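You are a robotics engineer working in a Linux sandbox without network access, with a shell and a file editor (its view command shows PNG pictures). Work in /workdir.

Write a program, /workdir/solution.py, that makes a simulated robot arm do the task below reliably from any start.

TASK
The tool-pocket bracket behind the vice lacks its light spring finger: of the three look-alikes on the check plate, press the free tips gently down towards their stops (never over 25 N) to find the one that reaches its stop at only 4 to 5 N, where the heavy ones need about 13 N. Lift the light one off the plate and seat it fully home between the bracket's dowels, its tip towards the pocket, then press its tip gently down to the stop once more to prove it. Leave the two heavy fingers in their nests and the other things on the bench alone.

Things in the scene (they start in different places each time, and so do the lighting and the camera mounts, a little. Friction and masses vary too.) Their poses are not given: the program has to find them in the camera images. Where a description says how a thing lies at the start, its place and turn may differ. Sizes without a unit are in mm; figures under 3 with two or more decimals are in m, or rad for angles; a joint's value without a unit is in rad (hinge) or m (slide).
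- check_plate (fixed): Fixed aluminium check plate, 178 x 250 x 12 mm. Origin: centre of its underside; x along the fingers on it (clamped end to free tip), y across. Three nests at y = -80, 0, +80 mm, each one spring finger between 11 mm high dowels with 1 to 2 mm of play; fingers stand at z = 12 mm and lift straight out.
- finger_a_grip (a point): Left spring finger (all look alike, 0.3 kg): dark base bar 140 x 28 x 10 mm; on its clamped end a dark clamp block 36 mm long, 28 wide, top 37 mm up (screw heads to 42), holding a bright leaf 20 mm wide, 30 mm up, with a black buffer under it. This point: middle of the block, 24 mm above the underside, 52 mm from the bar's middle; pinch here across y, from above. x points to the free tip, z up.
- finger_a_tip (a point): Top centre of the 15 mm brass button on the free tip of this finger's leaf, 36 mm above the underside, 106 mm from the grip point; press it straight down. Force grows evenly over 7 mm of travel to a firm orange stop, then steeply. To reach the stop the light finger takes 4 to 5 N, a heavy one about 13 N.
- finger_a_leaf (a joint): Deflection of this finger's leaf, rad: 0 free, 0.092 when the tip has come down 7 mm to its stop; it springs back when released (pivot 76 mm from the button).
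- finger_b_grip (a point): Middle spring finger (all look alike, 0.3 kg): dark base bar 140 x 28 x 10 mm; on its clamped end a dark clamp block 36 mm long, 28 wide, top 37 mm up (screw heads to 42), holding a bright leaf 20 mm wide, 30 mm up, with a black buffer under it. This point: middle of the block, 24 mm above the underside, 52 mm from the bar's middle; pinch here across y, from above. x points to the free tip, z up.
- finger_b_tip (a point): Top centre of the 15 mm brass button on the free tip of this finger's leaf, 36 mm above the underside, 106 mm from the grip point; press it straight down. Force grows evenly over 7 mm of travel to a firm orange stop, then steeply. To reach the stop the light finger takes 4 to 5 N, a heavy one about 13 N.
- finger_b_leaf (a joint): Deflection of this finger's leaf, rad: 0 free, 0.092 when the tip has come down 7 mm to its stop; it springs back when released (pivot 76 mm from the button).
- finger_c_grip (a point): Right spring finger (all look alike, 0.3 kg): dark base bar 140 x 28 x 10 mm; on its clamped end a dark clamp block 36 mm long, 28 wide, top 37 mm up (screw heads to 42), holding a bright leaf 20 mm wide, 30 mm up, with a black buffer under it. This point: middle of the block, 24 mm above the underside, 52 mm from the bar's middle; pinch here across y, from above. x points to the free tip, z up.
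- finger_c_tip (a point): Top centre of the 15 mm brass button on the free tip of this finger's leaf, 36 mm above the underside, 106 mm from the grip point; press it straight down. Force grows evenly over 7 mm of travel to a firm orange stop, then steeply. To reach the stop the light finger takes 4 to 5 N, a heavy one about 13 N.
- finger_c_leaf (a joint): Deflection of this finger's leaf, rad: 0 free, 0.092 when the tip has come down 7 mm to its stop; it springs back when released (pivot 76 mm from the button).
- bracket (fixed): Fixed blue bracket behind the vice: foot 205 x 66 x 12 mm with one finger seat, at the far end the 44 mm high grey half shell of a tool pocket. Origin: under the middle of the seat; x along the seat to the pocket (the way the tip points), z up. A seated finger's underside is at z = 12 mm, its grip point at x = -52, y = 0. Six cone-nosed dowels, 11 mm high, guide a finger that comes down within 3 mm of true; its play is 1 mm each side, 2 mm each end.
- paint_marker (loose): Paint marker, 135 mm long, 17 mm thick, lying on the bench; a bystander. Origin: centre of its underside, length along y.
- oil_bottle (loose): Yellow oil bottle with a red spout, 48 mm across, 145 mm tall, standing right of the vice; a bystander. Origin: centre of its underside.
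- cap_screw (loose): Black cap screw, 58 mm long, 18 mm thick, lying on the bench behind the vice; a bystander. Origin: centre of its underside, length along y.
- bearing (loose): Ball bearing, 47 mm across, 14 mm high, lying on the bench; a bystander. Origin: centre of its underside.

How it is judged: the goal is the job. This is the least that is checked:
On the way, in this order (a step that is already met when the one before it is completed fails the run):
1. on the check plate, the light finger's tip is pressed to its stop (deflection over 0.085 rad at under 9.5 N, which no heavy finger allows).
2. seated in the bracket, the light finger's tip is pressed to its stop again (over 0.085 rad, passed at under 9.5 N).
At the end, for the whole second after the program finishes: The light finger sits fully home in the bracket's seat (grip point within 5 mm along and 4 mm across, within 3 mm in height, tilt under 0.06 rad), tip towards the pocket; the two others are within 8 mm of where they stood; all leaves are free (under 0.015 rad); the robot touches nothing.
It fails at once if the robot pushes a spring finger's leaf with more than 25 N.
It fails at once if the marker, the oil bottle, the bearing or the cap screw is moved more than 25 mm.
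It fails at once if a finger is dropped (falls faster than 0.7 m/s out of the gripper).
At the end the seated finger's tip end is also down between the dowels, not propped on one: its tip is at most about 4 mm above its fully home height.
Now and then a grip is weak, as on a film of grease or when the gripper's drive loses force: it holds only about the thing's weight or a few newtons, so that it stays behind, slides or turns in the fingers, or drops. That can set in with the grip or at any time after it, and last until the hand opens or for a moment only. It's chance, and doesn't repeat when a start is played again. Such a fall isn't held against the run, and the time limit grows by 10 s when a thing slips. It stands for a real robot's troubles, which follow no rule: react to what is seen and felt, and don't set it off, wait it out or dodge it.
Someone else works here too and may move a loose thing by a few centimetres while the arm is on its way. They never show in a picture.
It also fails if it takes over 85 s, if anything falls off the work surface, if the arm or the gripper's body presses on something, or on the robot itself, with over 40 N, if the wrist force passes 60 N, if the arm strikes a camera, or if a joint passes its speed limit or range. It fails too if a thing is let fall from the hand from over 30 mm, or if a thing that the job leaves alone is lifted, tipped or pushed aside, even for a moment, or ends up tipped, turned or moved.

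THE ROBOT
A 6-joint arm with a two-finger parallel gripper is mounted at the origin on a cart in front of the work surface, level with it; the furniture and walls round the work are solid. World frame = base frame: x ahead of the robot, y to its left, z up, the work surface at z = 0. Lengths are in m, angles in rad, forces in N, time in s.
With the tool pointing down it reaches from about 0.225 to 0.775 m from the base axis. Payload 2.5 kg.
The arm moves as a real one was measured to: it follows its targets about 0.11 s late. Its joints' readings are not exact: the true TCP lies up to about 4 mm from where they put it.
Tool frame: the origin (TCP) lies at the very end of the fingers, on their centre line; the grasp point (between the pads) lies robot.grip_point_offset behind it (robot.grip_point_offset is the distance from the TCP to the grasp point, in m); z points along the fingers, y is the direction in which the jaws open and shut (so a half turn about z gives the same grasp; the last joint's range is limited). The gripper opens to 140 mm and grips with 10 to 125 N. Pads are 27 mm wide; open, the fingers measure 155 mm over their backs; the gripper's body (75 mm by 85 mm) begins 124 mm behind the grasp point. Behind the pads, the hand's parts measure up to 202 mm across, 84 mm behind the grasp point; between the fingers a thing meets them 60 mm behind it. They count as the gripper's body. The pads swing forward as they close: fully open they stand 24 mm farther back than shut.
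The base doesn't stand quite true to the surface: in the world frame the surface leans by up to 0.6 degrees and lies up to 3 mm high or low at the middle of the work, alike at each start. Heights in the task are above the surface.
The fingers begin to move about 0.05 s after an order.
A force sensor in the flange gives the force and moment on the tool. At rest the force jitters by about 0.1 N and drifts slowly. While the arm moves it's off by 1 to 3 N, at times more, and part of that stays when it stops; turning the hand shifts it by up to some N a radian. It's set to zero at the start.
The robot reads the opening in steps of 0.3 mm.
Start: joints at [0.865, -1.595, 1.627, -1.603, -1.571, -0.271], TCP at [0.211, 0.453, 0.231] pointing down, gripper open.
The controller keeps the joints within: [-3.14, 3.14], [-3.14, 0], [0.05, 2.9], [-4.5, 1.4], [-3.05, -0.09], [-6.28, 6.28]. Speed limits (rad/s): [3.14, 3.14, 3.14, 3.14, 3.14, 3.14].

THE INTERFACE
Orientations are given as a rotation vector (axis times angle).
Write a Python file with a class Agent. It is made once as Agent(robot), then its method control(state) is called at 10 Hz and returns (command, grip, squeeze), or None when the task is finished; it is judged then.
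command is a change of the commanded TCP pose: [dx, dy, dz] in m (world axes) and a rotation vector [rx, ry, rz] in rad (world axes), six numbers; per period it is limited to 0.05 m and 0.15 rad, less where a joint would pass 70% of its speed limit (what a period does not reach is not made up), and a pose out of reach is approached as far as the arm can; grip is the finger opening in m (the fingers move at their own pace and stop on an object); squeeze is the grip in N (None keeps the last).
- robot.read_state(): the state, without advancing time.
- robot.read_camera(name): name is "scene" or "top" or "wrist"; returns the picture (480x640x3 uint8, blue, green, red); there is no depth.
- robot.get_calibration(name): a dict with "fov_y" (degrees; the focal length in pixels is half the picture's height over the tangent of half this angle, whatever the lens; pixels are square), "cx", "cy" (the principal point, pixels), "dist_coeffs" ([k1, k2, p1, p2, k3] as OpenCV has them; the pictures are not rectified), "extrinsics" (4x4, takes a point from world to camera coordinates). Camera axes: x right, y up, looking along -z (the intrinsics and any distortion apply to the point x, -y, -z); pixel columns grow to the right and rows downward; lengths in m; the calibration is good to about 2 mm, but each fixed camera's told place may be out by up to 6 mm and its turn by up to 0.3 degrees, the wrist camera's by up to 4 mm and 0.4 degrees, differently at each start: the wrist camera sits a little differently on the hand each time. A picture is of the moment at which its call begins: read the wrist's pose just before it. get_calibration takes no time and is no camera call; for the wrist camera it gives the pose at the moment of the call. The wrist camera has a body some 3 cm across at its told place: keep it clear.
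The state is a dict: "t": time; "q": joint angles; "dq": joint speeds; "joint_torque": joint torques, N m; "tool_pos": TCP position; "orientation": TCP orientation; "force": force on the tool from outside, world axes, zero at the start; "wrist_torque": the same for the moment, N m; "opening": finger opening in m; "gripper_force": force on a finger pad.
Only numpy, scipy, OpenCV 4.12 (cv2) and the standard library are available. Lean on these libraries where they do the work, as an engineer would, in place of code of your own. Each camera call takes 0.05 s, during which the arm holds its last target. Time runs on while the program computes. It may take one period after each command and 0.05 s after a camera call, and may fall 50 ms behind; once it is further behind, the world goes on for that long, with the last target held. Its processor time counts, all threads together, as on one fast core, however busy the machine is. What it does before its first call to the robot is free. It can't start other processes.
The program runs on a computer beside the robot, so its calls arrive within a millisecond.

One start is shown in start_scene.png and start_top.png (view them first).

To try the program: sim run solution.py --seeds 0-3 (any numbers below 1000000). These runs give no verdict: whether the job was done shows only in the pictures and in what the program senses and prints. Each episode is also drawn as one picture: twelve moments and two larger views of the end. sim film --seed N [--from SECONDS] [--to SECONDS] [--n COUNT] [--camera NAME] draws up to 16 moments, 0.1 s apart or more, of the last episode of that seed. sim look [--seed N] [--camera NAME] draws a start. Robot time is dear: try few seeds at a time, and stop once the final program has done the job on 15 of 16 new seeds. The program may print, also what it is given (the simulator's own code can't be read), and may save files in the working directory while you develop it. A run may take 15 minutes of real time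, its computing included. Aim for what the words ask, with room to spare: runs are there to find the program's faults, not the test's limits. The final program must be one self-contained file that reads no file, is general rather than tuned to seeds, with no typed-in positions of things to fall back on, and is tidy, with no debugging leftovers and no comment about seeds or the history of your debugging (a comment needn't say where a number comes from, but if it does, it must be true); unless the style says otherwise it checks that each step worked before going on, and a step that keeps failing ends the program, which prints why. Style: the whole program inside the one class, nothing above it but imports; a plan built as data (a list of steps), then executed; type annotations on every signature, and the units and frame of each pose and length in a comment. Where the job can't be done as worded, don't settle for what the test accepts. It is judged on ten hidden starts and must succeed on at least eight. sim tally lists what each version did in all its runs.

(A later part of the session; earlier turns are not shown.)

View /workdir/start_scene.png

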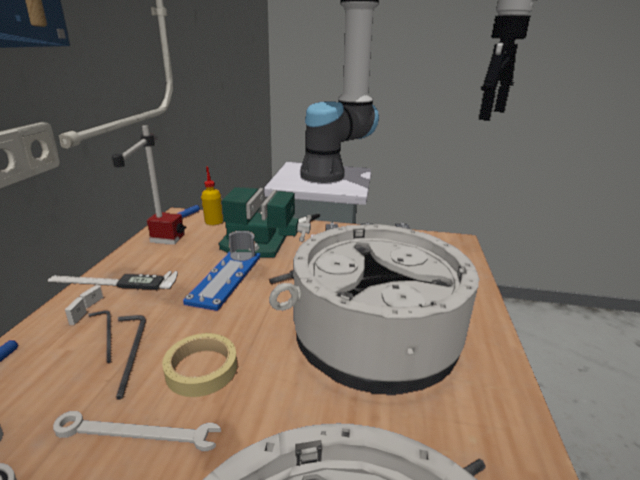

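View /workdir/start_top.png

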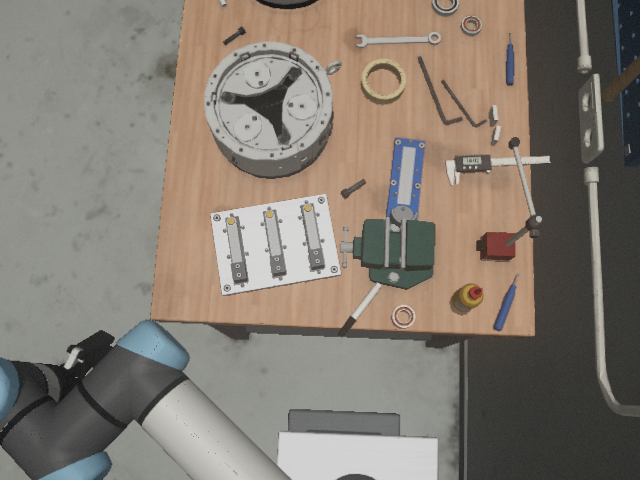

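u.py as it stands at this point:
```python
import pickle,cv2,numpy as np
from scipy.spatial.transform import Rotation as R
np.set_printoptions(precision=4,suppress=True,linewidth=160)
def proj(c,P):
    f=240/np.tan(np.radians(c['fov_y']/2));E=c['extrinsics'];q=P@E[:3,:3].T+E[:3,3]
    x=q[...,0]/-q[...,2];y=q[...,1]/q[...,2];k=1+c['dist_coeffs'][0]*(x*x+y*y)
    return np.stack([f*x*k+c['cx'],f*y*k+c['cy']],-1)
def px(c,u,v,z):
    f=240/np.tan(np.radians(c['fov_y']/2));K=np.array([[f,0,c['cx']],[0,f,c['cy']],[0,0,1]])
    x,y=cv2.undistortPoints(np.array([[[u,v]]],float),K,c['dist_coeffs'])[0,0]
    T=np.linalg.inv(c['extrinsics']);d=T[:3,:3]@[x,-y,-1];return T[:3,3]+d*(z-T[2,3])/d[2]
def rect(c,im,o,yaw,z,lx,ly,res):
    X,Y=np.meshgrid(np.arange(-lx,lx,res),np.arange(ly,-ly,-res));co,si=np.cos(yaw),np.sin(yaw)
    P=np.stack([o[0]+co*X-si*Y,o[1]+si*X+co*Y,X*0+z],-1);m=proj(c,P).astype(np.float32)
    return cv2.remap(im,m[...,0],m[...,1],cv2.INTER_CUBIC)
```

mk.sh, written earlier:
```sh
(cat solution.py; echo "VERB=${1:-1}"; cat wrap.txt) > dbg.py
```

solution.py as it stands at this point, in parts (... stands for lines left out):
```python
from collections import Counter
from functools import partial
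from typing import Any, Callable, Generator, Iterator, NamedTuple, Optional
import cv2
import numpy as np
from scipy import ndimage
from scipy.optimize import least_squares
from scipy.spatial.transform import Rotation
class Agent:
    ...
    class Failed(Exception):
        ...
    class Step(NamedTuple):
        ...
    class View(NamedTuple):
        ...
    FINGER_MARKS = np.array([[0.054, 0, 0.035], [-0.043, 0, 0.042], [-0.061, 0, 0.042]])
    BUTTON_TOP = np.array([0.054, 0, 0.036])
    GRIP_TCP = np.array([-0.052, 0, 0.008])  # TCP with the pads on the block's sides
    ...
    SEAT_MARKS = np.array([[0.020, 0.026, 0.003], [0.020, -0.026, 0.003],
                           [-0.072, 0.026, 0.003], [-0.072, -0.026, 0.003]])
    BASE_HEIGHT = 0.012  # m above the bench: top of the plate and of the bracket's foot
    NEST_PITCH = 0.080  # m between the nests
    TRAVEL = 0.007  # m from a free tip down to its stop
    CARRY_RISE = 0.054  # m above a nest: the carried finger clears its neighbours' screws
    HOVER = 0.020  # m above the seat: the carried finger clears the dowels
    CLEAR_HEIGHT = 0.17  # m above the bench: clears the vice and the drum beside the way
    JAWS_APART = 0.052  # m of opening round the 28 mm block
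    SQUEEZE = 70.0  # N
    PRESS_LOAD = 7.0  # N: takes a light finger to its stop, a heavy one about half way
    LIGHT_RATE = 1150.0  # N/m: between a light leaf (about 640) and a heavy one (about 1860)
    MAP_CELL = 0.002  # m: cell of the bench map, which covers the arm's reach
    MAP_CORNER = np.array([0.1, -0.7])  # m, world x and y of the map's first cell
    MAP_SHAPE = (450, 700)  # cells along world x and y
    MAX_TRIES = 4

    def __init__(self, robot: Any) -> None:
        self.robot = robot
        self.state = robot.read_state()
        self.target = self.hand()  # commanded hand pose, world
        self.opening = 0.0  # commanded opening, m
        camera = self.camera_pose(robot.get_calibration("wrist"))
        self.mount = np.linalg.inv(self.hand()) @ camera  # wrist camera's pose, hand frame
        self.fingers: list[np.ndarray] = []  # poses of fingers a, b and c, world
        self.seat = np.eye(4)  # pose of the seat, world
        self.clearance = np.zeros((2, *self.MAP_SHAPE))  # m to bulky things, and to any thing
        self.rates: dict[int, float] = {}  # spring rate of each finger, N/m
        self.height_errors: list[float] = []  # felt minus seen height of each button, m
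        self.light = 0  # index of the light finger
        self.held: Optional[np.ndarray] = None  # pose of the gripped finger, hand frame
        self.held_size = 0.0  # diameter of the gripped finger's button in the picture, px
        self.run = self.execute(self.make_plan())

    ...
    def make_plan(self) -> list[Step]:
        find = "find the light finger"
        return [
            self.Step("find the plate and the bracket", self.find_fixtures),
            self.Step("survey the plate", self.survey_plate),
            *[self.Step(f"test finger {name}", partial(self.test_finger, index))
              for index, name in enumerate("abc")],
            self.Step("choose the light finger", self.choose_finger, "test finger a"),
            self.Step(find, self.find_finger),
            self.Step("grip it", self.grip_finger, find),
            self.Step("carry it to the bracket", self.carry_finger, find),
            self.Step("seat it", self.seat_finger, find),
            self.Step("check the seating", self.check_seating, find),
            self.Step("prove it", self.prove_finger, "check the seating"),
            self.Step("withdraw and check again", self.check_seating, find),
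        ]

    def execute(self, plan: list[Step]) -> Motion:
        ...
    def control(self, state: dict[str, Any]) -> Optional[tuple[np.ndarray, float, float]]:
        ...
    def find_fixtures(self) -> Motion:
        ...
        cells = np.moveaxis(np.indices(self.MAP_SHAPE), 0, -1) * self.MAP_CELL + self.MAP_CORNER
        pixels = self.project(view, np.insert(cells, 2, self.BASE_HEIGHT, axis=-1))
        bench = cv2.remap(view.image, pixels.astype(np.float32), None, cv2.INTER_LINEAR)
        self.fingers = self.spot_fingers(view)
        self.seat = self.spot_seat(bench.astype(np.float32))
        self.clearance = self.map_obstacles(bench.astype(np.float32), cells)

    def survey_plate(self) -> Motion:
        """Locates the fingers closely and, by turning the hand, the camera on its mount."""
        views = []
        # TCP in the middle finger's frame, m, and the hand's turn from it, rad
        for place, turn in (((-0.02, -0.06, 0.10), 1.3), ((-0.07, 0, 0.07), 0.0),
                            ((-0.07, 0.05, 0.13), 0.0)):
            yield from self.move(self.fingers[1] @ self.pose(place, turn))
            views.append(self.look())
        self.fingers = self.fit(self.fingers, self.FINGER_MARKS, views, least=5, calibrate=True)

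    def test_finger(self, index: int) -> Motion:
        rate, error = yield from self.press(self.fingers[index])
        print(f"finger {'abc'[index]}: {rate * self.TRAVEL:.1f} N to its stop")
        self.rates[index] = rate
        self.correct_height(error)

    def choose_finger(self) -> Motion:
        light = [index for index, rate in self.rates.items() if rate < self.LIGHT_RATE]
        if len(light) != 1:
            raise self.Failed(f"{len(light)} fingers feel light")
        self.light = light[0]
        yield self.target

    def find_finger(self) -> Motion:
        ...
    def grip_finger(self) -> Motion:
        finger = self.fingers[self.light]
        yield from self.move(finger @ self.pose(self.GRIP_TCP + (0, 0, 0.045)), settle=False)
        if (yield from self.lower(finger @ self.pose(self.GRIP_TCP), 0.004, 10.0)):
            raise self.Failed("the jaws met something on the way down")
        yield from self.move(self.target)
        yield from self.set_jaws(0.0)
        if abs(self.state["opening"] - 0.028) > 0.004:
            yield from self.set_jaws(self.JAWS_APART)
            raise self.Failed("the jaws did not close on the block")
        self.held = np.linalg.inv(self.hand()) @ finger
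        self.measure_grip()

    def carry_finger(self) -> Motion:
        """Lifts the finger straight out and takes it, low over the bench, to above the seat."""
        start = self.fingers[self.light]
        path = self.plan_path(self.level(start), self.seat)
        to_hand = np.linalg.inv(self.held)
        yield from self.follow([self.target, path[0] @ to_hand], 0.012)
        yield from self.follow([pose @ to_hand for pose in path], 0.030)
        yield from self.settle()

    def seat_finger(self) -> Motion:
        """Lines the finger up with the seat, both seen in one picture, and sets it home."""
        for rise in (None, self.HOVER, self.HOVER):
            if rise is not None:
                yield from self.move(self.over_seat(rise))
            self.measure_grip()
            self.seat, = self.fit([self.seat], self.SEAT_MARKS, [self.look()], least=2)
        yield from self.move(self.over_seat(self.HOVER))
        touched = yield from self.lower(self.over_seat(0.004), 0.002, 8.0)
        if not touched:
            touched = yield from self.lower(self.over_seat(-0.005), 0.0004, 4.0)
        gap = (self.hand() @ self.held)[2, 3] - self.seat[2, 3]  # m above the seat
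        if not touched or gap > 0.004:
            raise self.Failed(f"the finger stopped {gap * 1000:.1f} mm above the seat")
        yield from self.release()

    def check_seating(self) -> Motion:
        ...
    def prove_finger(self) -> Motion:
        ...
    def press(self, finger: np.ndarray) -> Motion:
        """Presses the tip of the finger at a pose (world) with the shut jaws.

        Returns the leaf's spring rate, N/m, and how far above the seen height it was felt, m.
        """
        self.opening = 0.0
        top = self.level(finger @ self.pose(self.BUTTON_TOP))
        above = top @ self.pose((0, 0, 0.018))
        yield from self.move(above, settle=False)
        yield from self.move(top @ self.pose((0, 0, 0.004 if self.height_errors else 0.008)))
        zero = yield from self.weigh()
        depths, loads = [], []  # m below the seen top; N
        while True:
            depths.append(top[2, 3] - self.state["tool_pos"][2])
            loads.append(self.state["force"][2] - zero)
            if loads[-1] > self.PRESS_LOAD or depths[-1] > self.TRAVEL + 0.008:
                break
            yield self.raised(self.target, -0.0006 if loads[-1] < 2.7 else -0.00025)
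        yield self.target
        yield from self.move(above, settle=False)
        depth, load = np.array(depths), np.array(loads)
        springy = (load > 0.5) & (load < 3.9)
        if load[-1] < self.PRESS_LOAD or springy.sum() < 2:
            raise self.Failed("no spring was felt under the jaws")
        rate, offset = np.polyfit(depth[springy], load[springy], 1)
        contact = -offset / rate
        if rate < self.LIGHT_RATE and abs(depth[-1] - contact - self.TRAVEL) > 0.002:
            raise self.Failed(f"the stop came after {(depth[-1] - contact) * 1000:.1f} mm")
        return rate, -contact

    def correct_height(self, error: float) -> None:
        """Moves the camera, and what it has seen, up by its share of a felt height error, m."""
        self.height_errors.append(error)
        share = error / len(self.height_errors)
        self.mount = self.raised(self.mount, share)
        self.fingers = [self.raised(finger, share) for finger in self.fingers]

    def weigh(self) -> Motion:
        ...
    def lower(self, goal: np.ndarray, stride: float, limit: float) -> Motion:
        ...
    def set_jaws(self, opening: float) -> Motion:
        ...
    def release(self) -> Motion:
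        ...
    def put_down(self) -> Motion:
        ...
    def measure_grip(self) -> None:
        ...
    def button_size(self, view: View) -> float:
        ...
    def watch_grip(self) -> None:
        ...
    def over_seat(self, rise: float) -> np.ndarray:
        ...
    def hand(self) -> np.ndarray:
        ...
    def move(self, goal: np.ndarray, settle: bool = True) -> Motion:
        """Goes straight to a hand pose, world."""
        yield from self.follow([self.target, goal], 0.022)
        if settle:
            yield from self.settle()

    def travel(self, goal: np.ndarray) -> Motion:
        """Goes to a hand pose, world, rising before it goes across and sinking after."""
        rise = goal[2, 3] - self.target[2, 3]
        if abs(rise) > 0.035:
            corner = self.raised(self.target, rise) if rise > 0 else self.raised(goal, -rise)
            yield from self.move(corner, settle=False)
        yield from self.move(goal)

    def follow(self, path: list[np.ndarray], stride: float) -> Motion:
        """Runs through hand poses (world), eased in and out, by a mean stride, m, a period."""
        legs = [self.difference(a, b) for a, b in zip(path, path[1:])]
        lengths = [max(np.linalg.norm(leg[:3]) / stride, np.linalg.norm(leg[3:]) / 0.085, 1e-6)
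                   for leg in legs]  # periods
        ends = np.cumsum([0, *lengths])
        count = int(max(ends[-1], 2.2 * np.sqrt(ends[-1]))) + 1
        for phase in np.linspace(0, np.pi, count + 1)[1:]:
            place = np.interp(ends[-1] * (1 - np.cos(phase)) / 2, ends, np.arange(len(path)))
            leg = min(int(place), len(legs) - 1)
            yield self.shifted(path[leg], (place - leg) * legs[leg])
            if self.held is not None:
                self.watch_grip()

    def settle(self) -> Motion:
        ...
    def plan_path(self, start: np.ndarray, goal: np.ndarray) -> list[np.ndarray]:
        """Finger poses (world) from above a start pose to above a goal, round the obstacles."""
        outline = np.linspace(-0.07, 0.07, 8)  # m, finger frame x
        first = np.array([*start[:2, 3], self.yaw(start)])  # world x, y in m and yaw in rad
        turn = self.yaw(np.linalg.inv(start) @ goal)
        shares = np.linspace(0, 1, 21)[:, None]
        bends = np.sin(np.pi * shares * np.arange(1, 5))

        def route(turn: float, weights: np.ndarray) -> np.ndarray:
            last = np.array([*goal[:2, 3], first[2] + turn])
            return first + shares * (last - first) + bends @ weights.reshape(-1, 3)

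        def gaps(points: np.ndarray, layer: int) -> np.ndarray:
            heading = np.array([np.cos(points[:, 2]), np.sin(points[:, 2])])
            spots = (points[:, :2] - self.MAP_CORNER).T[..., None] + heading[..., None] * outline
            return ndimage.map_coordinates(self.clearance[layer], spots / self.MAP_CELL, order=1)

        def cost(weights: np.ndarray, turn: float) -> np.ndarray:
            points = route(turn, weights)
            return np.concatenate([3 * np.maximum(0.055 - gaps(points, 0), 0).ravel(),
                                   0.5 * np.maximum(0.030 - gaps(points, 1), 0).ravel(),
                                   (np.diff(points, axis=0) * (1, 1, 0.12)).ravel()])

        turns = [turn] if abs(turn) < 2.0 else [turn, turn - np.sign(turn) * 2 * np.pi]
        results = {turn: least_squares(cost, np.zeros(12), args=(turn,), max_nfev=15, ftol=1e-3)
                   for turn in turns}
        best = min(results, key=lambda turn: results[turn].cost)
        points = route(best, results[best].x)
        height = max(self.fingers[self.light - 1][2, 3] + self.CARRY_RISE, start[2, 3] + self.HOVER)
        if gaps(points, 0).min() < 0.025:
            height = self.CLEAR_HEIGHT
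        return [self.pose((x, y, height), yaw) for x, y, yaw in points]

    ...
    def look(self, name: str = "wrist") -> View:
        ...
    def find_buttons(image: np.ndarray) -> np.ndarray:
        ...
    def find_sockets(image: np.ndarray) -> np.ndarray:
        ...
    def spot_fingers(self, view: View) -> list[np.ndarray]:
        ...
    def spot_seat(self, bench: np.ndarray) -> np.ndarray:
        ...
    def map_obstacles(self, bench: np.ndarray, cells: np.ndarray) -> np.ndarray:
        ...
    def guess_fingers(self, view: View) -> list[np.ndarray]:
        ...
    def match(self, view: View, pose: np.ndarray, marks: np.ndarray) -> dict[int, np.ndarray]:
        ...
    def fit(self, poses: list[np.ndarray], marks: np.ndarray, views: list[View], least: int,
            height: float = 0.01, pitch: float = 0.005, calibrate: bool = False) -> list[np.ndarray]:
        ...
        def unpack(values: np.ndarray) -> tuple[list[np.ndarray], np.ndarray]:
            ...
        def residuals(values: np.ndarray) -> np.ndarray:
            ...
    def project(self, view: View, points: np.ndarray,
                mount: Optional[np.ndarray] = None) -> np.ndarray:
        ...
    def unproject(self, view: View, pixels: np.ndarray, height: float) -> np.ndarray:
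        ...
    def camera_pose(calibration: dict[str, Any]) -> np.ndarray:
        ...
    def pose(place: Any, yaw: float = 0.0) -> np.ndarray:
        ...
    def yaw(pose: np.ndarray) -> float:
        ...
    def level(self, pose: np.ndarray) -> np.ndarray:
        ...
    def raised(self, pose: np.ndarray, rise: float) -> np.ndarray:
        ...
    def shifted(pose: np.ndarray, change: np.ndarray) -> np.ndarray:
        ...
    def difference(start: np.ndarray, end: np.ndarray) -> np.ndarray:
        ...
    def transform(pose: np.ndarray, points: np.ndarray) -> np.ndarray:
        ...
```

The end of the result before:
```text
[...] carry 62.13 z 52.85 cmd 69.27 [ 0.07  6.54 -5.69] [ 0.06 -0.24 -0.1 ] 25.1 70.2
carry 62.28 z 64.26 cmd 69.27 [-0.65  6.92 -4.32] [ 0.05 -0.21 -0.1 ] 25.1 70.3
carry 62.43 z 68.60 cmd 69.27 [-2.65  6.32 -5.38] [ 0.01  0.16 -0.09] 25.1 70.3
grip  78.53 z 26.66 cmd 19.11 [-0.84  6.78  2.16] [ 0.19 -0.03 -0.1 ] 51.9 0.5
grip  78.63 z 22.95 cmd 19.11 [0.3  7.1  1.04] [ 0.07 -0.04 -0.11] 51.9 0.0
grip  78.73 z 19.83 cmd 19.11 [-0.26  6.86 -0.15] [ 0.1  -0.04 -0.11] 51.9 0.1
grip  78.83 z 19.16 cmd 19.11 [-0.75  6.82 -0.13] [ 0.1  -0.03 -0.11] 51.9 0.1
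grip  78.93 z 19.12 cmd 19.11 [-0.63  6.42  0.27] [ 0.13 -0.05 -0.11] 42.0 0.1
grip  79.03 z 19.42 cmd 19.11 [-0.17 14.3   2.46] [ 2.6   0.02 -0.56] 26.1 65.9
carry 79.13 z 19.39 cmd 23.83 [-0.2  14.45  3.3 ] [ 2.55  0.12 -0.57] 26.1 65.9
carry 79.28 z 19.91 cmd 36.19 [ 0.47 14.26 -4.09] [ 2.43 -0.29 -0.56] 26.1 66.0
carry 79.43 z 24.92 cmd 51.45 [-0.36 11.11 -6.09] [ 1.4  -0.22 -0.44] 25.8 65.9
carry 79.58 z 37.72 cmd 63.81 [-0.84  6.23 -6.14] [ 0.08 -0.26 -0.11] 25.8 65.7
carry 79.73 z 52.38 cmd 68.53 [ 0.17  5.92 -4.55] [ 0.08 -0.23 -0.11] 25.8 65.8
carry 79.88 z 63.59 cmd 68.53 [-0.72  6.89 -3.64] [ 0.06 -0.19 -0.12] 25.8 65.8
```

```bash
cd /workdir; python3 - <<'E'
s=open('solution.py').read()
def rep(a,b):
    global s
    assert s.count(a)==1,(s.count(a),a); s=s.replace(a,b)
def block(start,end,new):
    global s
    i=s.index(start);j=s.index(end,i); s=s[:i]+new+s[j:]
rep('''            self.Step("survey the plate", self.survey_plate),
''','''            self.Step("survey the bracket", self.survey_bracket),
            self.Step("survey the plate", self.survey_plate),
''')
rep('''        self.clearance = np.zeros''','''        self.seat_views: list[Agent.View] = []  # close pictures of the empty bracket
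        self.clearance = np.zeros''')
block('    def survey_plate','    def test_finger','''    def survey_bracket(self) -> Motion:
        """Locates the seat closely, while no finger hides it."""
        self.opening = self.JAWS_APART
        self.seat_views = []
        yield from self.cross(self.seat @ self.pose((-0.055, -0.04, 0.12)))
        self.seat_views.append(self.look())
        yield from self.move(self.seat @ self.pose((-0.065, 0, 0.06)))
        self.seat_views.append(self.look())
        self.seat, = self.fit([self.seat], self.SEAT_MARKS, self.seat_views, least=5)

    def survey_plate(self) -> Motion:
        """Locates the fingers closely and, by turning the hand, the camera on its mount."""
        yield from self.cross(self.fingers[1] @ self.pose((-0.02, -0.06, 0.11), 1.3))
        views = [self.look()]
        for place in ((-0.07, -0.03, 0.07), (-0.07, 0.05, 0.12)):  # m, middle finger's frame
            yield from self.move(self.fingers[1] @ self.pose(place))
            views.append(self.look())
        self.fingers = self.fit(self.fingers, self.FINGER_MARKS, views, least=5, calibrate=True)

''')
rep('''        self.light = light[0]
''','''        self.light = light[0]
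        self.seat, = self.fit([self.seat], self.SEAT_MARKS, self.seat_views, least=5)
''')
rep('''        if abs(self.state["opening"] - 0.028) > 0.004:''','''        if not 0.020 < self.state["opening"] < 0.032:''')
rep('''path[0] @ to_hand], 0.012)''','''path[0] @ to_hand], 0.018)''')
rep('''for pose in path], 0.030)
        yield from self.settle()
''','''for pose in path], 0.040)
''')
block('        for rise in (None','        touched = yield from self.lower(self.over_seat(0.004)','''        yield from self.move(self.over_seat(self.HOVER))
        self.measure_grip()
        self.seat, = self.fit([self.seat], self.SEAT_MARKS, [self.look()], least=2, height=0.001)
        yield from self.move(self.over_seat(self.HOVER - 0.005))
''')
block('        depth, load = np.array(depths)','        if rate < self.LIGHT_RATE and','''        depth, load = np.array(depths), np.array(loads)
        if load[-1] < self.PRESS_LOAD:
            raise self.Failed("nothing was felt under the jaws")
        springy = np.maximum.accumulate(load) < 5.5  # N: leaves out a light finger's stop
        rate, contact = self.fit_spring(depth[springy], load[springy])
''')
rep('''    def correct_height(''','''    def fit_spring(self, depth: np.ndarray, load: np.ndarray) -> tuple[float, float]:
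        """Rate, N/m, and depth of first contact, m, of a load that is steady, then rises evenly."""
        fits = []
        for contact in np.arange(depth[0], depth[-1] - 0.001, 0.0001):
            model = np.column_stack([np.maximum(depth - contact, 0), np.ones_like(depth)])
            solution = np.linalg.lstsq(model, load)[0]
            fits.append((np.linalg.norm(model @ solution - load), solution[0], contact))
        if not fits:
            raise self.Failed("what the jaws met is no spring")
        return min(fits)[1:]

    def correct_height(''')
rep("PRESS_LOAD = 7.0","PRESS_LOAD = 7.5")
rep('''self.follow([self.target, goal], 0.022)''','''self.follow([self.target, goal], 0.040)''')
rep('''    def follow(self''','''    def cross(self, goal: np.ndarray) -> Motion:
        """Goes to a far hand pose, world, in an arch over everything on the bench."""
        start, change = self.target, self.difference(self.target, goal)
        path = [start]
        for share in (0.08, 0.92):
            pose = self.shifted(start, share * change)
            path.append(self.raised(pose, max(self.CLEAR_HEIGHT - pose[2, 3], 0)))
        yield from self.follow([*path, goal], 0.040)
        yield from self.settle()

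    def follow(self''')
block('        """Runs through hand poses','            leg = min(int(place)','''        """Runs through hand poses (world), eased in and out, by up to a stride, m, a period."""
        legs = [self.difference(a, b) for a, b in zip(path, path[1:])]
        lengths = [max(np.linalg.norm(leg[:3]) / stride, np.linalg.norm(leg[3:]) / 0.14, 1e-6)
                   for leg in legs]  # periods at full speed
        ends = np.cumsum([0, *lengths])
        speeds = np.empty(0)  # shares of full speed, gained and lost over four periods
        while speeds.sum() < ends[-1]:
            rising = np.arange(len(speeds) + 1) + 0.5
            speeds = np.minimum(np.minimum(rising, rising[::-1]) / 4, 1)
        for done in np.cumsum(speeds) / speeds.sum():
            place = np.interp(done * ends[-1], ends, np.arange(len(path)))
''')
rep('''        if gaps(points, 0).min() < 0.025:
''','''        room = gaps(points, 0).min(axis=1)
        if room.min() < min(0.025, room[0] - 0.004, room[-1] - 0.004):
''')
open('solution.py','w').write(s)
s=open('wrap.txt').read()
s=s.replace("pickle.dump(s.L,open('d/%s.pkl'%s.tag,'wb'))","s.dump()")
s+='''    def dump(s):
        s.L['views']=[(t,c,(cv2.imencode('.jpg',v[0],[1,97])[1],)+v[1:],m,h) for t,c,v,m,h in s.L['views']]
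        pickle.dump(s.L,open('d/%s.pkl'%s.tag,'wb'))
'''
open('wrap.txt','w').write(s)
E
sh mk.sh; sim run dbg.py --seeds 1-2
```

```text
seed 1: ran (50.19 s, 0.29 s of it while the program computed)
  peaks (forces smoothed over 0.04 s; joint_speed as a share of its limit): {'wrist_N': 9.94, 'joint_speed': 0.61}
  printed:
    tag 242707
    >> 0.0 find the plate and the bracket
    >> 0.1 survey the bracket
       fit 4 n 7 rms 0.28 cpu 0.04 [array([-5.48, 10.89, -3.97, -0.34,  2.85,  8.29])]  
    >> 3.8 survey the plate
       fit 3 n 27 rms 0.05 cpu 0.17 [array([ 5.78, -5.53, -7.32,  0.  ,  0.96,  0.55]), array([ 6.22, -5.45, -6.55,  0.  ,  1.15,  2.23]), array([ 6.25, -5.34, -5.56,  0.01,  0.35,  3.12])] [ 1.79 -2.86  0.75 -0.58  0.18 -3.83] 
    >> 8.9 test finger a
    finger a: 16.1 N to its stop
    >> 13.6 test finger b
    finger b: 14.4 N to its stop
    >> 17.3 test finger c
    finger c: 5.1 N to its stop
    >> 21.7 choose the light finger
       fit 4 n 7 rms 0.24 cpu 0.01 [array([ 1.84, -2.95, -0.18, -0.39,  2.65, -3.75])]  
    >> 21.8 find the light finger
       fit 3 n 9 rms 0.22 cpu 0.01 [array([-0.25, -0.02, -0.02,  0.02,  7.63, -0.07])]  
    >> 24.2 grip it
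       fit 3 n 3 rms 0.06 cpu 0.02 [array([ 0.71, -0.24, -0.07,  0.  , -0.31, -0.55])]  [51.64 -0.14 -8.4  -0.35  1.03 -0.03]
    >> 26.3 carry it to the bracket
       path cpu 0.05 h 0.059
    26.7 s: 'carry it to the bracket' failed: the finger has slipped: its tip has sunk
    >> 28.4 find the light finger
       fit 3 n 9 rms 0.19 cpu 0.01 [array([-0.22, -0.03,  0.08,  0.03,  8.16, -0.19])]  
    >> 30.3 grip it
       fit 3 n 3 rms 0.05 cpu 0.02 [array([ 0.74, -0.24, -0.07, -0.  , -0.26, -0.4 ])]  [51.63 -0.14 -8.42 -0.36  1.07 -0.03]
    >> 32.3 carry it to the bracket
       path cpu 0.04 h 0.059
    >> 37.3 seat it
       fit 3 n 3 rms 0.05 cpu 0.00 [array([ 0.06,  0.02, -0.12, -0.  , -0.14, -0.58])]  [52.37 -0.38 -8.49 -0.36  0.81 -0.43]
       fit 4 n 2 rms 0.12 cpu 0.01 [array([ 0.13,  0.05, -0.69, -0.05,  0.33,  0.32])]  [52.44 -0.36 -8.61 -0.37  0.66 -1.01]
    >> 40.8 check the seating
       fit 4 n 7 rms 0.22 cpu 0.02 [array([-0.09,  0.03,  0.1 ,  0.17,  3.97, -1.71])]  
       fit 3 n 5 rms 0.09 cpu 0.02 [array([  0.34,  -0.26,   1.41,  -0.01, -20.78,  -1.78])]  
    >> 42.3 prove it
    seated finger: 5.6 N to its stop
    >> 47.0 withdraw and check again
       fit 4 n 6 rms 0.25 cpu 0.02 [array([-0.  , -0.09, -0.21,  0.12,  2.03,  1.61])]  
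       fit 3 n 6 rms 0.19 cpu 0.02 [array([  0.12,  -0.21,   1.64,  -0.  , -30.13,  -4.  ])]  
    Done at 48.8 s: finger c is seated and proved
    herr [-0.8  0.   0.1] seat [696.   -98.76   7.05] fin-seat [  0.12  -0.21   1.64  -0.   -30.13  -4.  ]
seed 2: stopped at 85.00 s: out of time (85.0 s, 0.24 s of it while the program computed)
  peaks (forces smoothed over 0.04 s; joint_speed as a share of its limit): {'wrist_N': 20.59, 'joint_speed': 0.61}
  printed:
    tag 242707
    >> 0.0 find the plate and the bracket
    >> 0.1 survey the bracket
       fit 4 n 8 rms 0.29 cpu 0.01 [array([ 3.54, -0.88, -5.6 , -0.19,  3.08,  8.28])]  
    >> 3.8 survey the plate
       fit 3 n 26 rms 0.12 cpu 0.21 [array([-4.4 , -1.84, -8.47,  0.01,  1.72, -3.13]), array([-4.76, -1.77, -7.68,  0.04,  1.33, -2.36]), array([-4.68, -1.57, -6.77,  0.02,  0.41, -1.22])] [ 2.49  0.54  0.87  2.8  -0.83 -1.1 ] 
    >> 8.9 test finger a
    finger a: 5.0 N to its stop
    >> 14.5 test finger b
    finger b: 11.1 N to its stop
    >> 18.5 test finger c
    finger c: 12.7 N to its stop
    >> 22.3 choose the light finger
       fit 4 n 8 rms 0.25 cpu 0.02 [array([ 2.78,  1.42,  1.52, -0.17,  2.48, -0.86])]  
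    >> 22.4 find the light finger
       fit 3 n 9 rms 0.16 cpu 0.01 [array([ 0.01, -0.03,  0.16,  0.02, -1.35, -0.51])]  
    >> 25.0 grip it
       fit 3 n 3 rms 0.04 cpu 0.01 [array([ 0.4 ,  0.06, -0.05, -0.  ,  0.03, -2.85])]  [51.76 -0.18 -8.4  -0.5   0.75 -0.01]
    >> 27.1 carry it to the bracket
       path cpu 0.04 h 0.060
    >> 32.0 seat it
       fit 3 n 3 rms 0.05 cpu 0.01 [array([ 0.06,  0.1 , -0.11,  0.01, -0.15,  1.31])]  [52.15 -0.11 -8.45 -0.51  0.78 -2.86]
       fit 4 n 2 rms 0.10 cpu 0.01 [array([-0.03,  0.1 , -0.55, -0.03,  0.27, -0.82])]  [52.22 -0.02 -8.56 -0.5   0.62 -1.54]
    >> 35.3 check the seating
       fit 4 n 7 rms 0.30 cpu 0.01 [array([-0.03, -0.19, -0.42,  0.15,  5.22, -2.91])]  
       fit 3 n 5 rms 0.09 cpu 0.02 [array([  0.47,   0.  ,   2.13,   0.  , -29.46,  -2.28])]  
    >> 36.7 prove it
    seated finger: 4.7 N to its stop
    >> 41.7 withdraw and check again
       fit 4 n 6 rms 0.32 cpu 0.01 [array([ 0.01, -0.07, -0.29,  0.24,  3.01,  1.3 ])]  
       fit 3 n 6 rms 0.08 cpu 0.02 [array([  0.08,   0.14,   2.66,   0.01, -35.55,  -3.22])]  
    43.4 s: 'withdraw and check again' failed: block and tip are off by [[-0.2, 0.3, 0.8], [-1.2, -0.0, 4.6]] mm
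    >> 43.4 find the light finger
       fit 3 n 9 rms 0.17 cpu 0.02 [array([  0.82,  -0.11,  -1.11,  -0.01, -23.96,   0.3 ])]  
    >> 45.6 grip it
       fit 3 n 3 rms 0.03 cpu 0.02 [array([-0.34, -0.04, -0.07,  0.  , -0.07, -1.42])]  [52.19 -0.08 -8.32 -0.27 -0.66  0.  ]
    >> 47.6 carry it to the bracket
       path cpu 0.03 h 0.060
    >> 50.0 seat it
       fit 3 n 3 rms 0.09 cpu 0.01 [array([ 0.  , -0.  , -0.14,  0.02, -0.08, -0.14])]  [51.85 -0.11 -8.39 -0.27 -0.73 -1.42]
       fit 4 n 2 rms 0.01 cpu 0.01 [array([-0.03,  0.3 , -0.06, -0.  ,  0.03,  1.07])]  [51.85 -0.11 -8.53 -0.25 -0.81 -1.56]
    >> 52.9 check the seating
       fit 4 n 7 rms 0.27 cpu 0.01 [array([ 0.05, -0.25, -0.09,  0.19,  3.81, -2.28])]  
       fit 3 n 5 rms 0.10 cpu 0.02 [array([  0.35,  -0.07,   2.49,  -0.01, -29.07,   5.58])]  
    54.3 s: 'check the seating' failed: block and tip are off by [[0.1, -0.4, 1.0], [-0.7, 0.2, 4.0]] mm
    >> 54.3 find the light finger
       fit 3 n 9 rms 0.11 cpu 0.02 [array([  0.68,  -0.1 ,  -0.54,  -0.02, -21.86,   0.33])]  
    >> 56.4 grip it
       fit 3 n 3 rms 0.01 cpu 0.02 [array([-0.33, -0.03, -0.02, -0.  , -0.05, -1.57])]  [52.19 -0.08 -8.31 -0.28 -0.64 -0.  ]
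    >> 58.5 carry it to the bracket
       path cpu 0.03 h 0.060
    >> 60.9 seat it
       fit 3 n 3 rms 0.05 cpu 0.00 [array([ 0.02,  0.01, -0.1 ,  0.  , -0.1 ,  0.23])]  [51.85 -0.11 -8.33 -0.28 -0.69 -1.57]
       fit 4 n 2 rms 0.00 cpu 0.01 [array([-0.06,  0.25,  0.02,  0.  , -0.01,  2.58])]  [51.87 -0.1  -8.43 -0.28 -0.79 -1.34]
    >> 63.8 check the seating
       fit 4 n 7 rms 0.26 cpu 0.02 [array([ 0.04, -0.23, -0.17,  0.23,  3.7 , -2.67])]  
       fit 3 n 5 rms 0.07 cpu 0.03 [array([  0.59,  -0.06,   2.71,  -0.02, -39.78,   5.11])]  
    65.2 s: 'check the seating' failed: block and tip are off by [[0.3, -0.3, 0.6], [-0.9, 0.2, 4.8]] mm
    >> 65.2 find the light finger
       fit 3 n 9 rms 0.11 cpu 0.02 [array([  0.68,  -0.09,  -0.54,  -0.02, -21.5 ,  -0.  ])]  
    >> 67.4 grip it
       fit 3 n 3 rms 0.04 cpu 0.02 [array([-0.34, -0.04, -0.09, -0.  , -0.15, -1.68])]  [52.19 -0.08 -8.31 -0.28 -0.66  0.  ]
    >> 69.4 carry it to the bracket
       path cpu 0.03 h 0.060
    >> 71.8 seat it
       fit 3 n 3 rms 0.07 cpu 0.01 [array([-0.  ,  0.02, -0.13,  0.02, -0.12,  0.08])]  [51.85 -0.13 -8.4  -0.28 -0.81 -1.68]
       fit 4 n 2 rms 0.03 cpu 0.01 [array([-0.06,  0.2 ,  0.15,  0.01, -0.07,  3.25])]  [51.84 -0.1  -8.53 -0.27 -0.93 -1.6 ]
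    73.9 s: 'seat it' failed: the finger stopped 4.1 mm above the seat
    >> 75.2 find the light finger
       fit 3 n 9 rms 0.11 cpu 0.02 [array([  0.65,  -0.  ,  -0.55,   0.01, -20.23,  -0.35])]  
    >> 77.3 grip it
       fit 3 n 3 rms 0.03 cpu 0.01 [array([-0.33, -0.04, -0.03, -0.  , -0.15, -1.72])]  [52.2  -0.08 -8.32 -0.28 -0.67 -0.01]
    >> 79.4 carry it to the bracket
       path cpu 0.01 h 0.060
    >> 81.8 seat it
       fit 3 n 3 rms 0.04 cpu 0.02 [array([ 0.  ,  0.02, -0.09,  0.01, -0.11,  0.24])]  [51.87 -0.12 -8.35 -0.28 -0.82 -1.73]
       fit 4 n 2 rms 0.01 cpu 0.01 [array([-0.03,  0.02,  0.06,  0.  , -0.03, -0.71])]  [51.87 -0.1  -8.44 -0.27 -0.93 -1.49]
    83.9 s: 'seat it' failed: the finger stopped 4.0 mm above the seat
seed 1 drawn, picture: /workdir/pics/film_5_1.png
seed 2 drawn, picture: /workdir/pics/film_5_2.png
2 run
```

```bash
cd /workdir; sed -i "s/robot.get_calibration('top')\['cx'\]\*1e4/robot.get_calibration('top')['extrinsics'][0,3]*1e7/" wrap.txt; cp d/242707.pkl d/s2.pkl; python3 - <<'E'
from u import *
np.set_printoptions(precision=2)
L=pickle.load(open('d/s2.pkl','rb'))
for c,st,T,o in L['st']:
    if 26.5<st['t']<27.5 or 33<st['t']<35.3 or 37.8<st['t']<41.5: print(c[:5],'%.2f'%st['t'],'z %.2f cmd %.2f'%(st['tool_pos'][2]*1e3,T[2,3]*1e3),st['force'],st['wrist_torque'],'%.1f %.1f'%(st['opening']*1e3,st['gripper_force']))
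V=[v for v in L['views'] if v[1][:5] in('check','seat ','surve')]
ims=[cv2.imdecode(v[2][0],1) for v in V]
print([(v[0],v[1]) for v in V[:9]])
cv2.imwrite('m.png',np.hstack([cv2.resize(ims[i][:360,200:420],None,fx=2.2,fy=2.2,interpolation=cv2.INTER_CUBIC) for i in (0,10,[k for k,v in enumerate(V) if v[1][:5]=='check'][0],[k for k,v in enumerate(V) if v[1][:5]=='check'][1])]))
E
sim film --seed 2 --from 42 --to 43 --n 2 --camera scene
```

View /workdir/m.png

```text
carry 26.59 z 16.80 cmd 33.09 [-4.42  0.99 -5.87] [ 0.02  0.26 -0.02] 25.4 69.3
carry 26.74 z 23.87 cmd 33.09 [-4.14 -0.5  -3.49] [-0.04 -0.03 -0.03] 26.8 30.9
carry 26.89 z 32.12 cmd 33.09 [-4.25  0.47 -3.9 ] [ 0.03  0.21 -0.02] 24.7 75.8
carry 26.99 z 32.69 cmd 31.21 [-3.83  0.65 -4.97] [ 0.03  0.23 -0.03] 24.7 75.8
carry 27.09 z 32.38 cmd 29.34 [-3.98  0.37 -4.72] [ 0.03  0.22 -0.02] 24.7 75.8
carry 27.19 z 30.85 cmd 27.46 [-3.97  0.15 -4.61] [ 0.03  0.22 -0.03] 24.7 75.8
carry 27.29 z 29.00 cmd 25.59 [-3.95  0.36 -4.95] [ 0.03  0.23 -0.02] 24.7 75.8
carry 27.39 z 27.32 cmd 23.71 [-4.92  0.9  -0.21] [-0.05 -0.04 -0.02] 24.7 76.2
carry 27.49 z 25.83 cmd 25.83 [-5.79  0.31  4.35] [-0.13 -0.33 -0.03] 24.7 76.6
carry 33.09 z 48.75 cmd 65.01 [-4.96 -0.57 -5.92] [ 0.03  0.29 -0.04] 25.4 69.4
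carry 33.24 z 58.84 cmd 67.14 [-4.27  0.12 -3.81] [ 0.03  0.25 -0.02] 25.4 69.4
carry 33.39 z 64.67 cmd 67.14 [-3.89 -0.34 -4.97] [ 0.03  0.24 -0.05] 25.4 69.4
carry 33.54 z 66.64 cmd 67.14 [-4.96  1.18 -4.3 ] [ 0.08  0.26 -0.03] 25.4 69.4
carry 33.69 z 66.77 cmd 67.14 [-4.15  1.68 -4.07] [ 0.15  0.31 -0.01] 25.4 69.4
carry 33.84 z 66.77 cmd 67.14 [-5.12  2.25 -3.96] [ 0.2   0.35 -0.01] 25.4 69.4
carry 33.99 z 66.72 cmd 67.14 [-5.01  0.46 -3.56] [ 0.27  0.46 -0.01] 25.4 69.4
carry 34.14 z 66.79 cmd 67.14 [-6.97  2.02 -4.91] [ 0.35  0.64 -0.01] 25.4 69.4
carry 34.29 z 66.88 cmd 67.14 [-9.21  1.76 -4.65] [ 0.37  0.8  -0.04] 25.4 69.4
carry 34.44 z 66.93 cmd 67.14 [-8.17  3.39 -4.9 ] [ 0.38  0.81 -0.06] 25.4 69.4
carry 34.59 z 66.84 cmd 67.14 [-7.96  2.57 -4.66] [ 0.36  0.54 -0.07] 25.4 69.4
carry 34.74 z 66.72 cmd 67.14 [-7.6   2.97 -5.08] [ 0.39  0.42 -0.07] 25.4 69.4
carry 34.89 z 66.68 cmd 67.14 [-6.72  2.62 -5.61] [ 0.42  0.4  -0.08] 25.4 69.4
carry 35.04 z 66.69 cmd 67.14 [-6.89  4.17 -5.7 ] [ 0.44  0.38 -0.09] 25.4 69.4
carry 35.19 z 66.70 cmd 67.14 [-7.13  4.87 -5.19] [ 0.46  0.37 -0.1 ] 25.4 69.4
seat  37.89 z 39.71 cmd 36.59 [-0.42  6.99 -3.55] [ 0.05 -0.18 -0.11] 25.4 69.4
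seat  38.04 z 36.21 cmd 36.59 [-0.84  6.69 -4.4 ] [ 0.06 -0.19 -0.1 ] 25.4 69.4
seat  38.14 z 36.05 cmd 33.82 [-0.41  6.48 -3.85] [ 0.05 -0.18 -0.1 ] 25.4 69.4
seat  38.34 z 35.60 cmd 31.04 [-0.23  6.08 -3.68] [ 0.04 -0.2  -0.1 ] 25.4 69.4
seat  38.49 z 32.94 cmd 31.04 [-0.    6.41 -3.79] [ 0.04 -0.19 -0.1 ] 25.4 69.4
seat  38.64 z 30.63 cmd 31.04 [-0.27  6.6  -4.26] [ 0.05 -0.19 -0.1 ] 25.4 69.4
seat  38.74 z 30.51 cmd 29.21 [-0.3   6.4  -3.87] [ 0.05 -0.19 -0.1 ] 25.4 69.4
seat  38.84 z 30.20 cmd 27.38 [-0.27  6.22 -3.56] [ 0.05 -0.19 -0.1 ] 25.4 69.4
seat  38.94 z 28.70 cmd 25.54 [-0.58  6.82 -3.76] [ 0.04 -0.18 -0.09] 25.4 69.4
seat  39.04 z 26.88 cmd 23.71 [ 0.19  6.95 -3.59] [ 0.04 -0.18 -0.1 ] 25.4 69.4
seat  39.14 z 25.04 cmd 21.88 [-0.7   6.84 -3.57] [ 0.05 -0.18 -0.11] 25.4 69.4
seat  39.24 z 23.21 cmd 20.04 [-0.86  7.08 -3.76] [ 0.05 -0.19 -0.1 ] 25.4 69.4
seat  39.34 z 21.37 cmd 19.65 [-0.38  7.03 -4.05] [ 0.04 -0.19 -0.1 ] 25.4 69.4
seat  39.44 z 19.78 cmd 19.26 [-0.91  6.53 -4.36] [ 0.04 -0.18 -0.1 ] 25.4 69.4
seat  39.54 z 19.15 cmd 18.87 [-0.65  6.61 -3.05] [ 0.07 -0.11 -0.12] 25.4 69.4
seat  39.64 z 18.86 cmd 18.48 [-0.55  6.66 -1.9 ] [ 0.1   0.02 -0.13] 25.4 69.5
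seat  39.74 z 18.58 cmd 18.09 [-0.74  6.99 -0.95] [ 0.13  0.12 -0.13] 25.4 69.6
seat  39.84 z 18.31 cmd 17.70 [-0.54  7.29 -0.1 ] [ 0.15  0.2  -0.14] 25.4 69.7
seat  39.94 z 18.04 cmd 18.04 [-0.61  6.76  1.12] [ 0.17  0.29 -0.15] 25.4 69.8
seat  40.04 z 17.90 cmd 18.04 [-0.27  6.74  1.37] [ 0.15  0.31 -0.14] 25.4 69.9
seat  40.14 z 17.99 cmd 18.04 [-0.71  6.86  0.12] [ 0.06 -0.   -0.11] 35.3 0.0
seat  40.24 z 18.04 cmd 18.04 [-0.74  6.59  0.13] [ 0.04  0.02 -0.1 ] 51.9 0.0
seat  40.34 z 18.04 cmd 21.50 [-0.89  6.72  0.42] [ 0.05  0.03 -0.1 ] 51.9 0.0
seat  40.44 z 18.62 cmd 31.89 [-1.06  6.84 -0.22] [ 0.04  0.02 -0.1 ] 51.9 0.0
seat  40.54 z 22.65 cmd 49.19 [-0.51  6.78 -1.79] [ 0.05  0.02 -0.1 ] 51.9 0.0
seat  40.64 z 32.95 cmd 59.58 [-0.2   6.15 -1.65] [ 0.04  0.03 -0.11] 51.9 0.0
seat  40.74 z 47.80 cmd 63.04 [-0.26  6.78 -0.37] [ 0.05 -0.   -0.11] 51.9 0.0
check 40.84 z 58.21 cmd 66.10 [-0.31  7.01  0.81] [ 0.04  0.   -0.11] 51.9 0.0
check 40.94 z 62.91 cmd 75.26 [-0.48  6.78  0.78] [ 0.11  0.03 -0.1 ] 51.9 0.0
check 41.04 z 67.18 cmd 84.43 [-0.14  8.28 -0.43] [ 0.18  0.04 -0.11] 51.9 0.0
check 41.14 z 75.27 cmd 87.49 [-0.28  6.78  0.25] [ 0.07  0.02 -0.09] 51.9 0.0
check 41.24 z 83.25 cmd 87.49 [-0.41  5.93  0.31] [-0.07 -0.02 -0.12] 51.9 0.0
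check 41.34 z 86.80 cmd 87.49 [-0.07  6.22  0.71] [-0.03 -0.   -0.11] 51.9 0.0
check 41.44 z 87.40 cmd 87.49 [-0.84  6.56  0.34] [ 0.04  0.03 -0.11] 51.9 0.0
[(2.9333, 'survey the bracket'), (3.7833, 'survey the bracket'), (6.2333, 'survey the plate'), (7.9833, 'survey the plate'), (8.9333, 'survey the plate'), (37.4417, 'seat it'), (37.5917, 'seat it'), (37.7417, 'seat it'), (37.8917, 'seat it')]
picture: /workdir/pics/part_0_2.png
```

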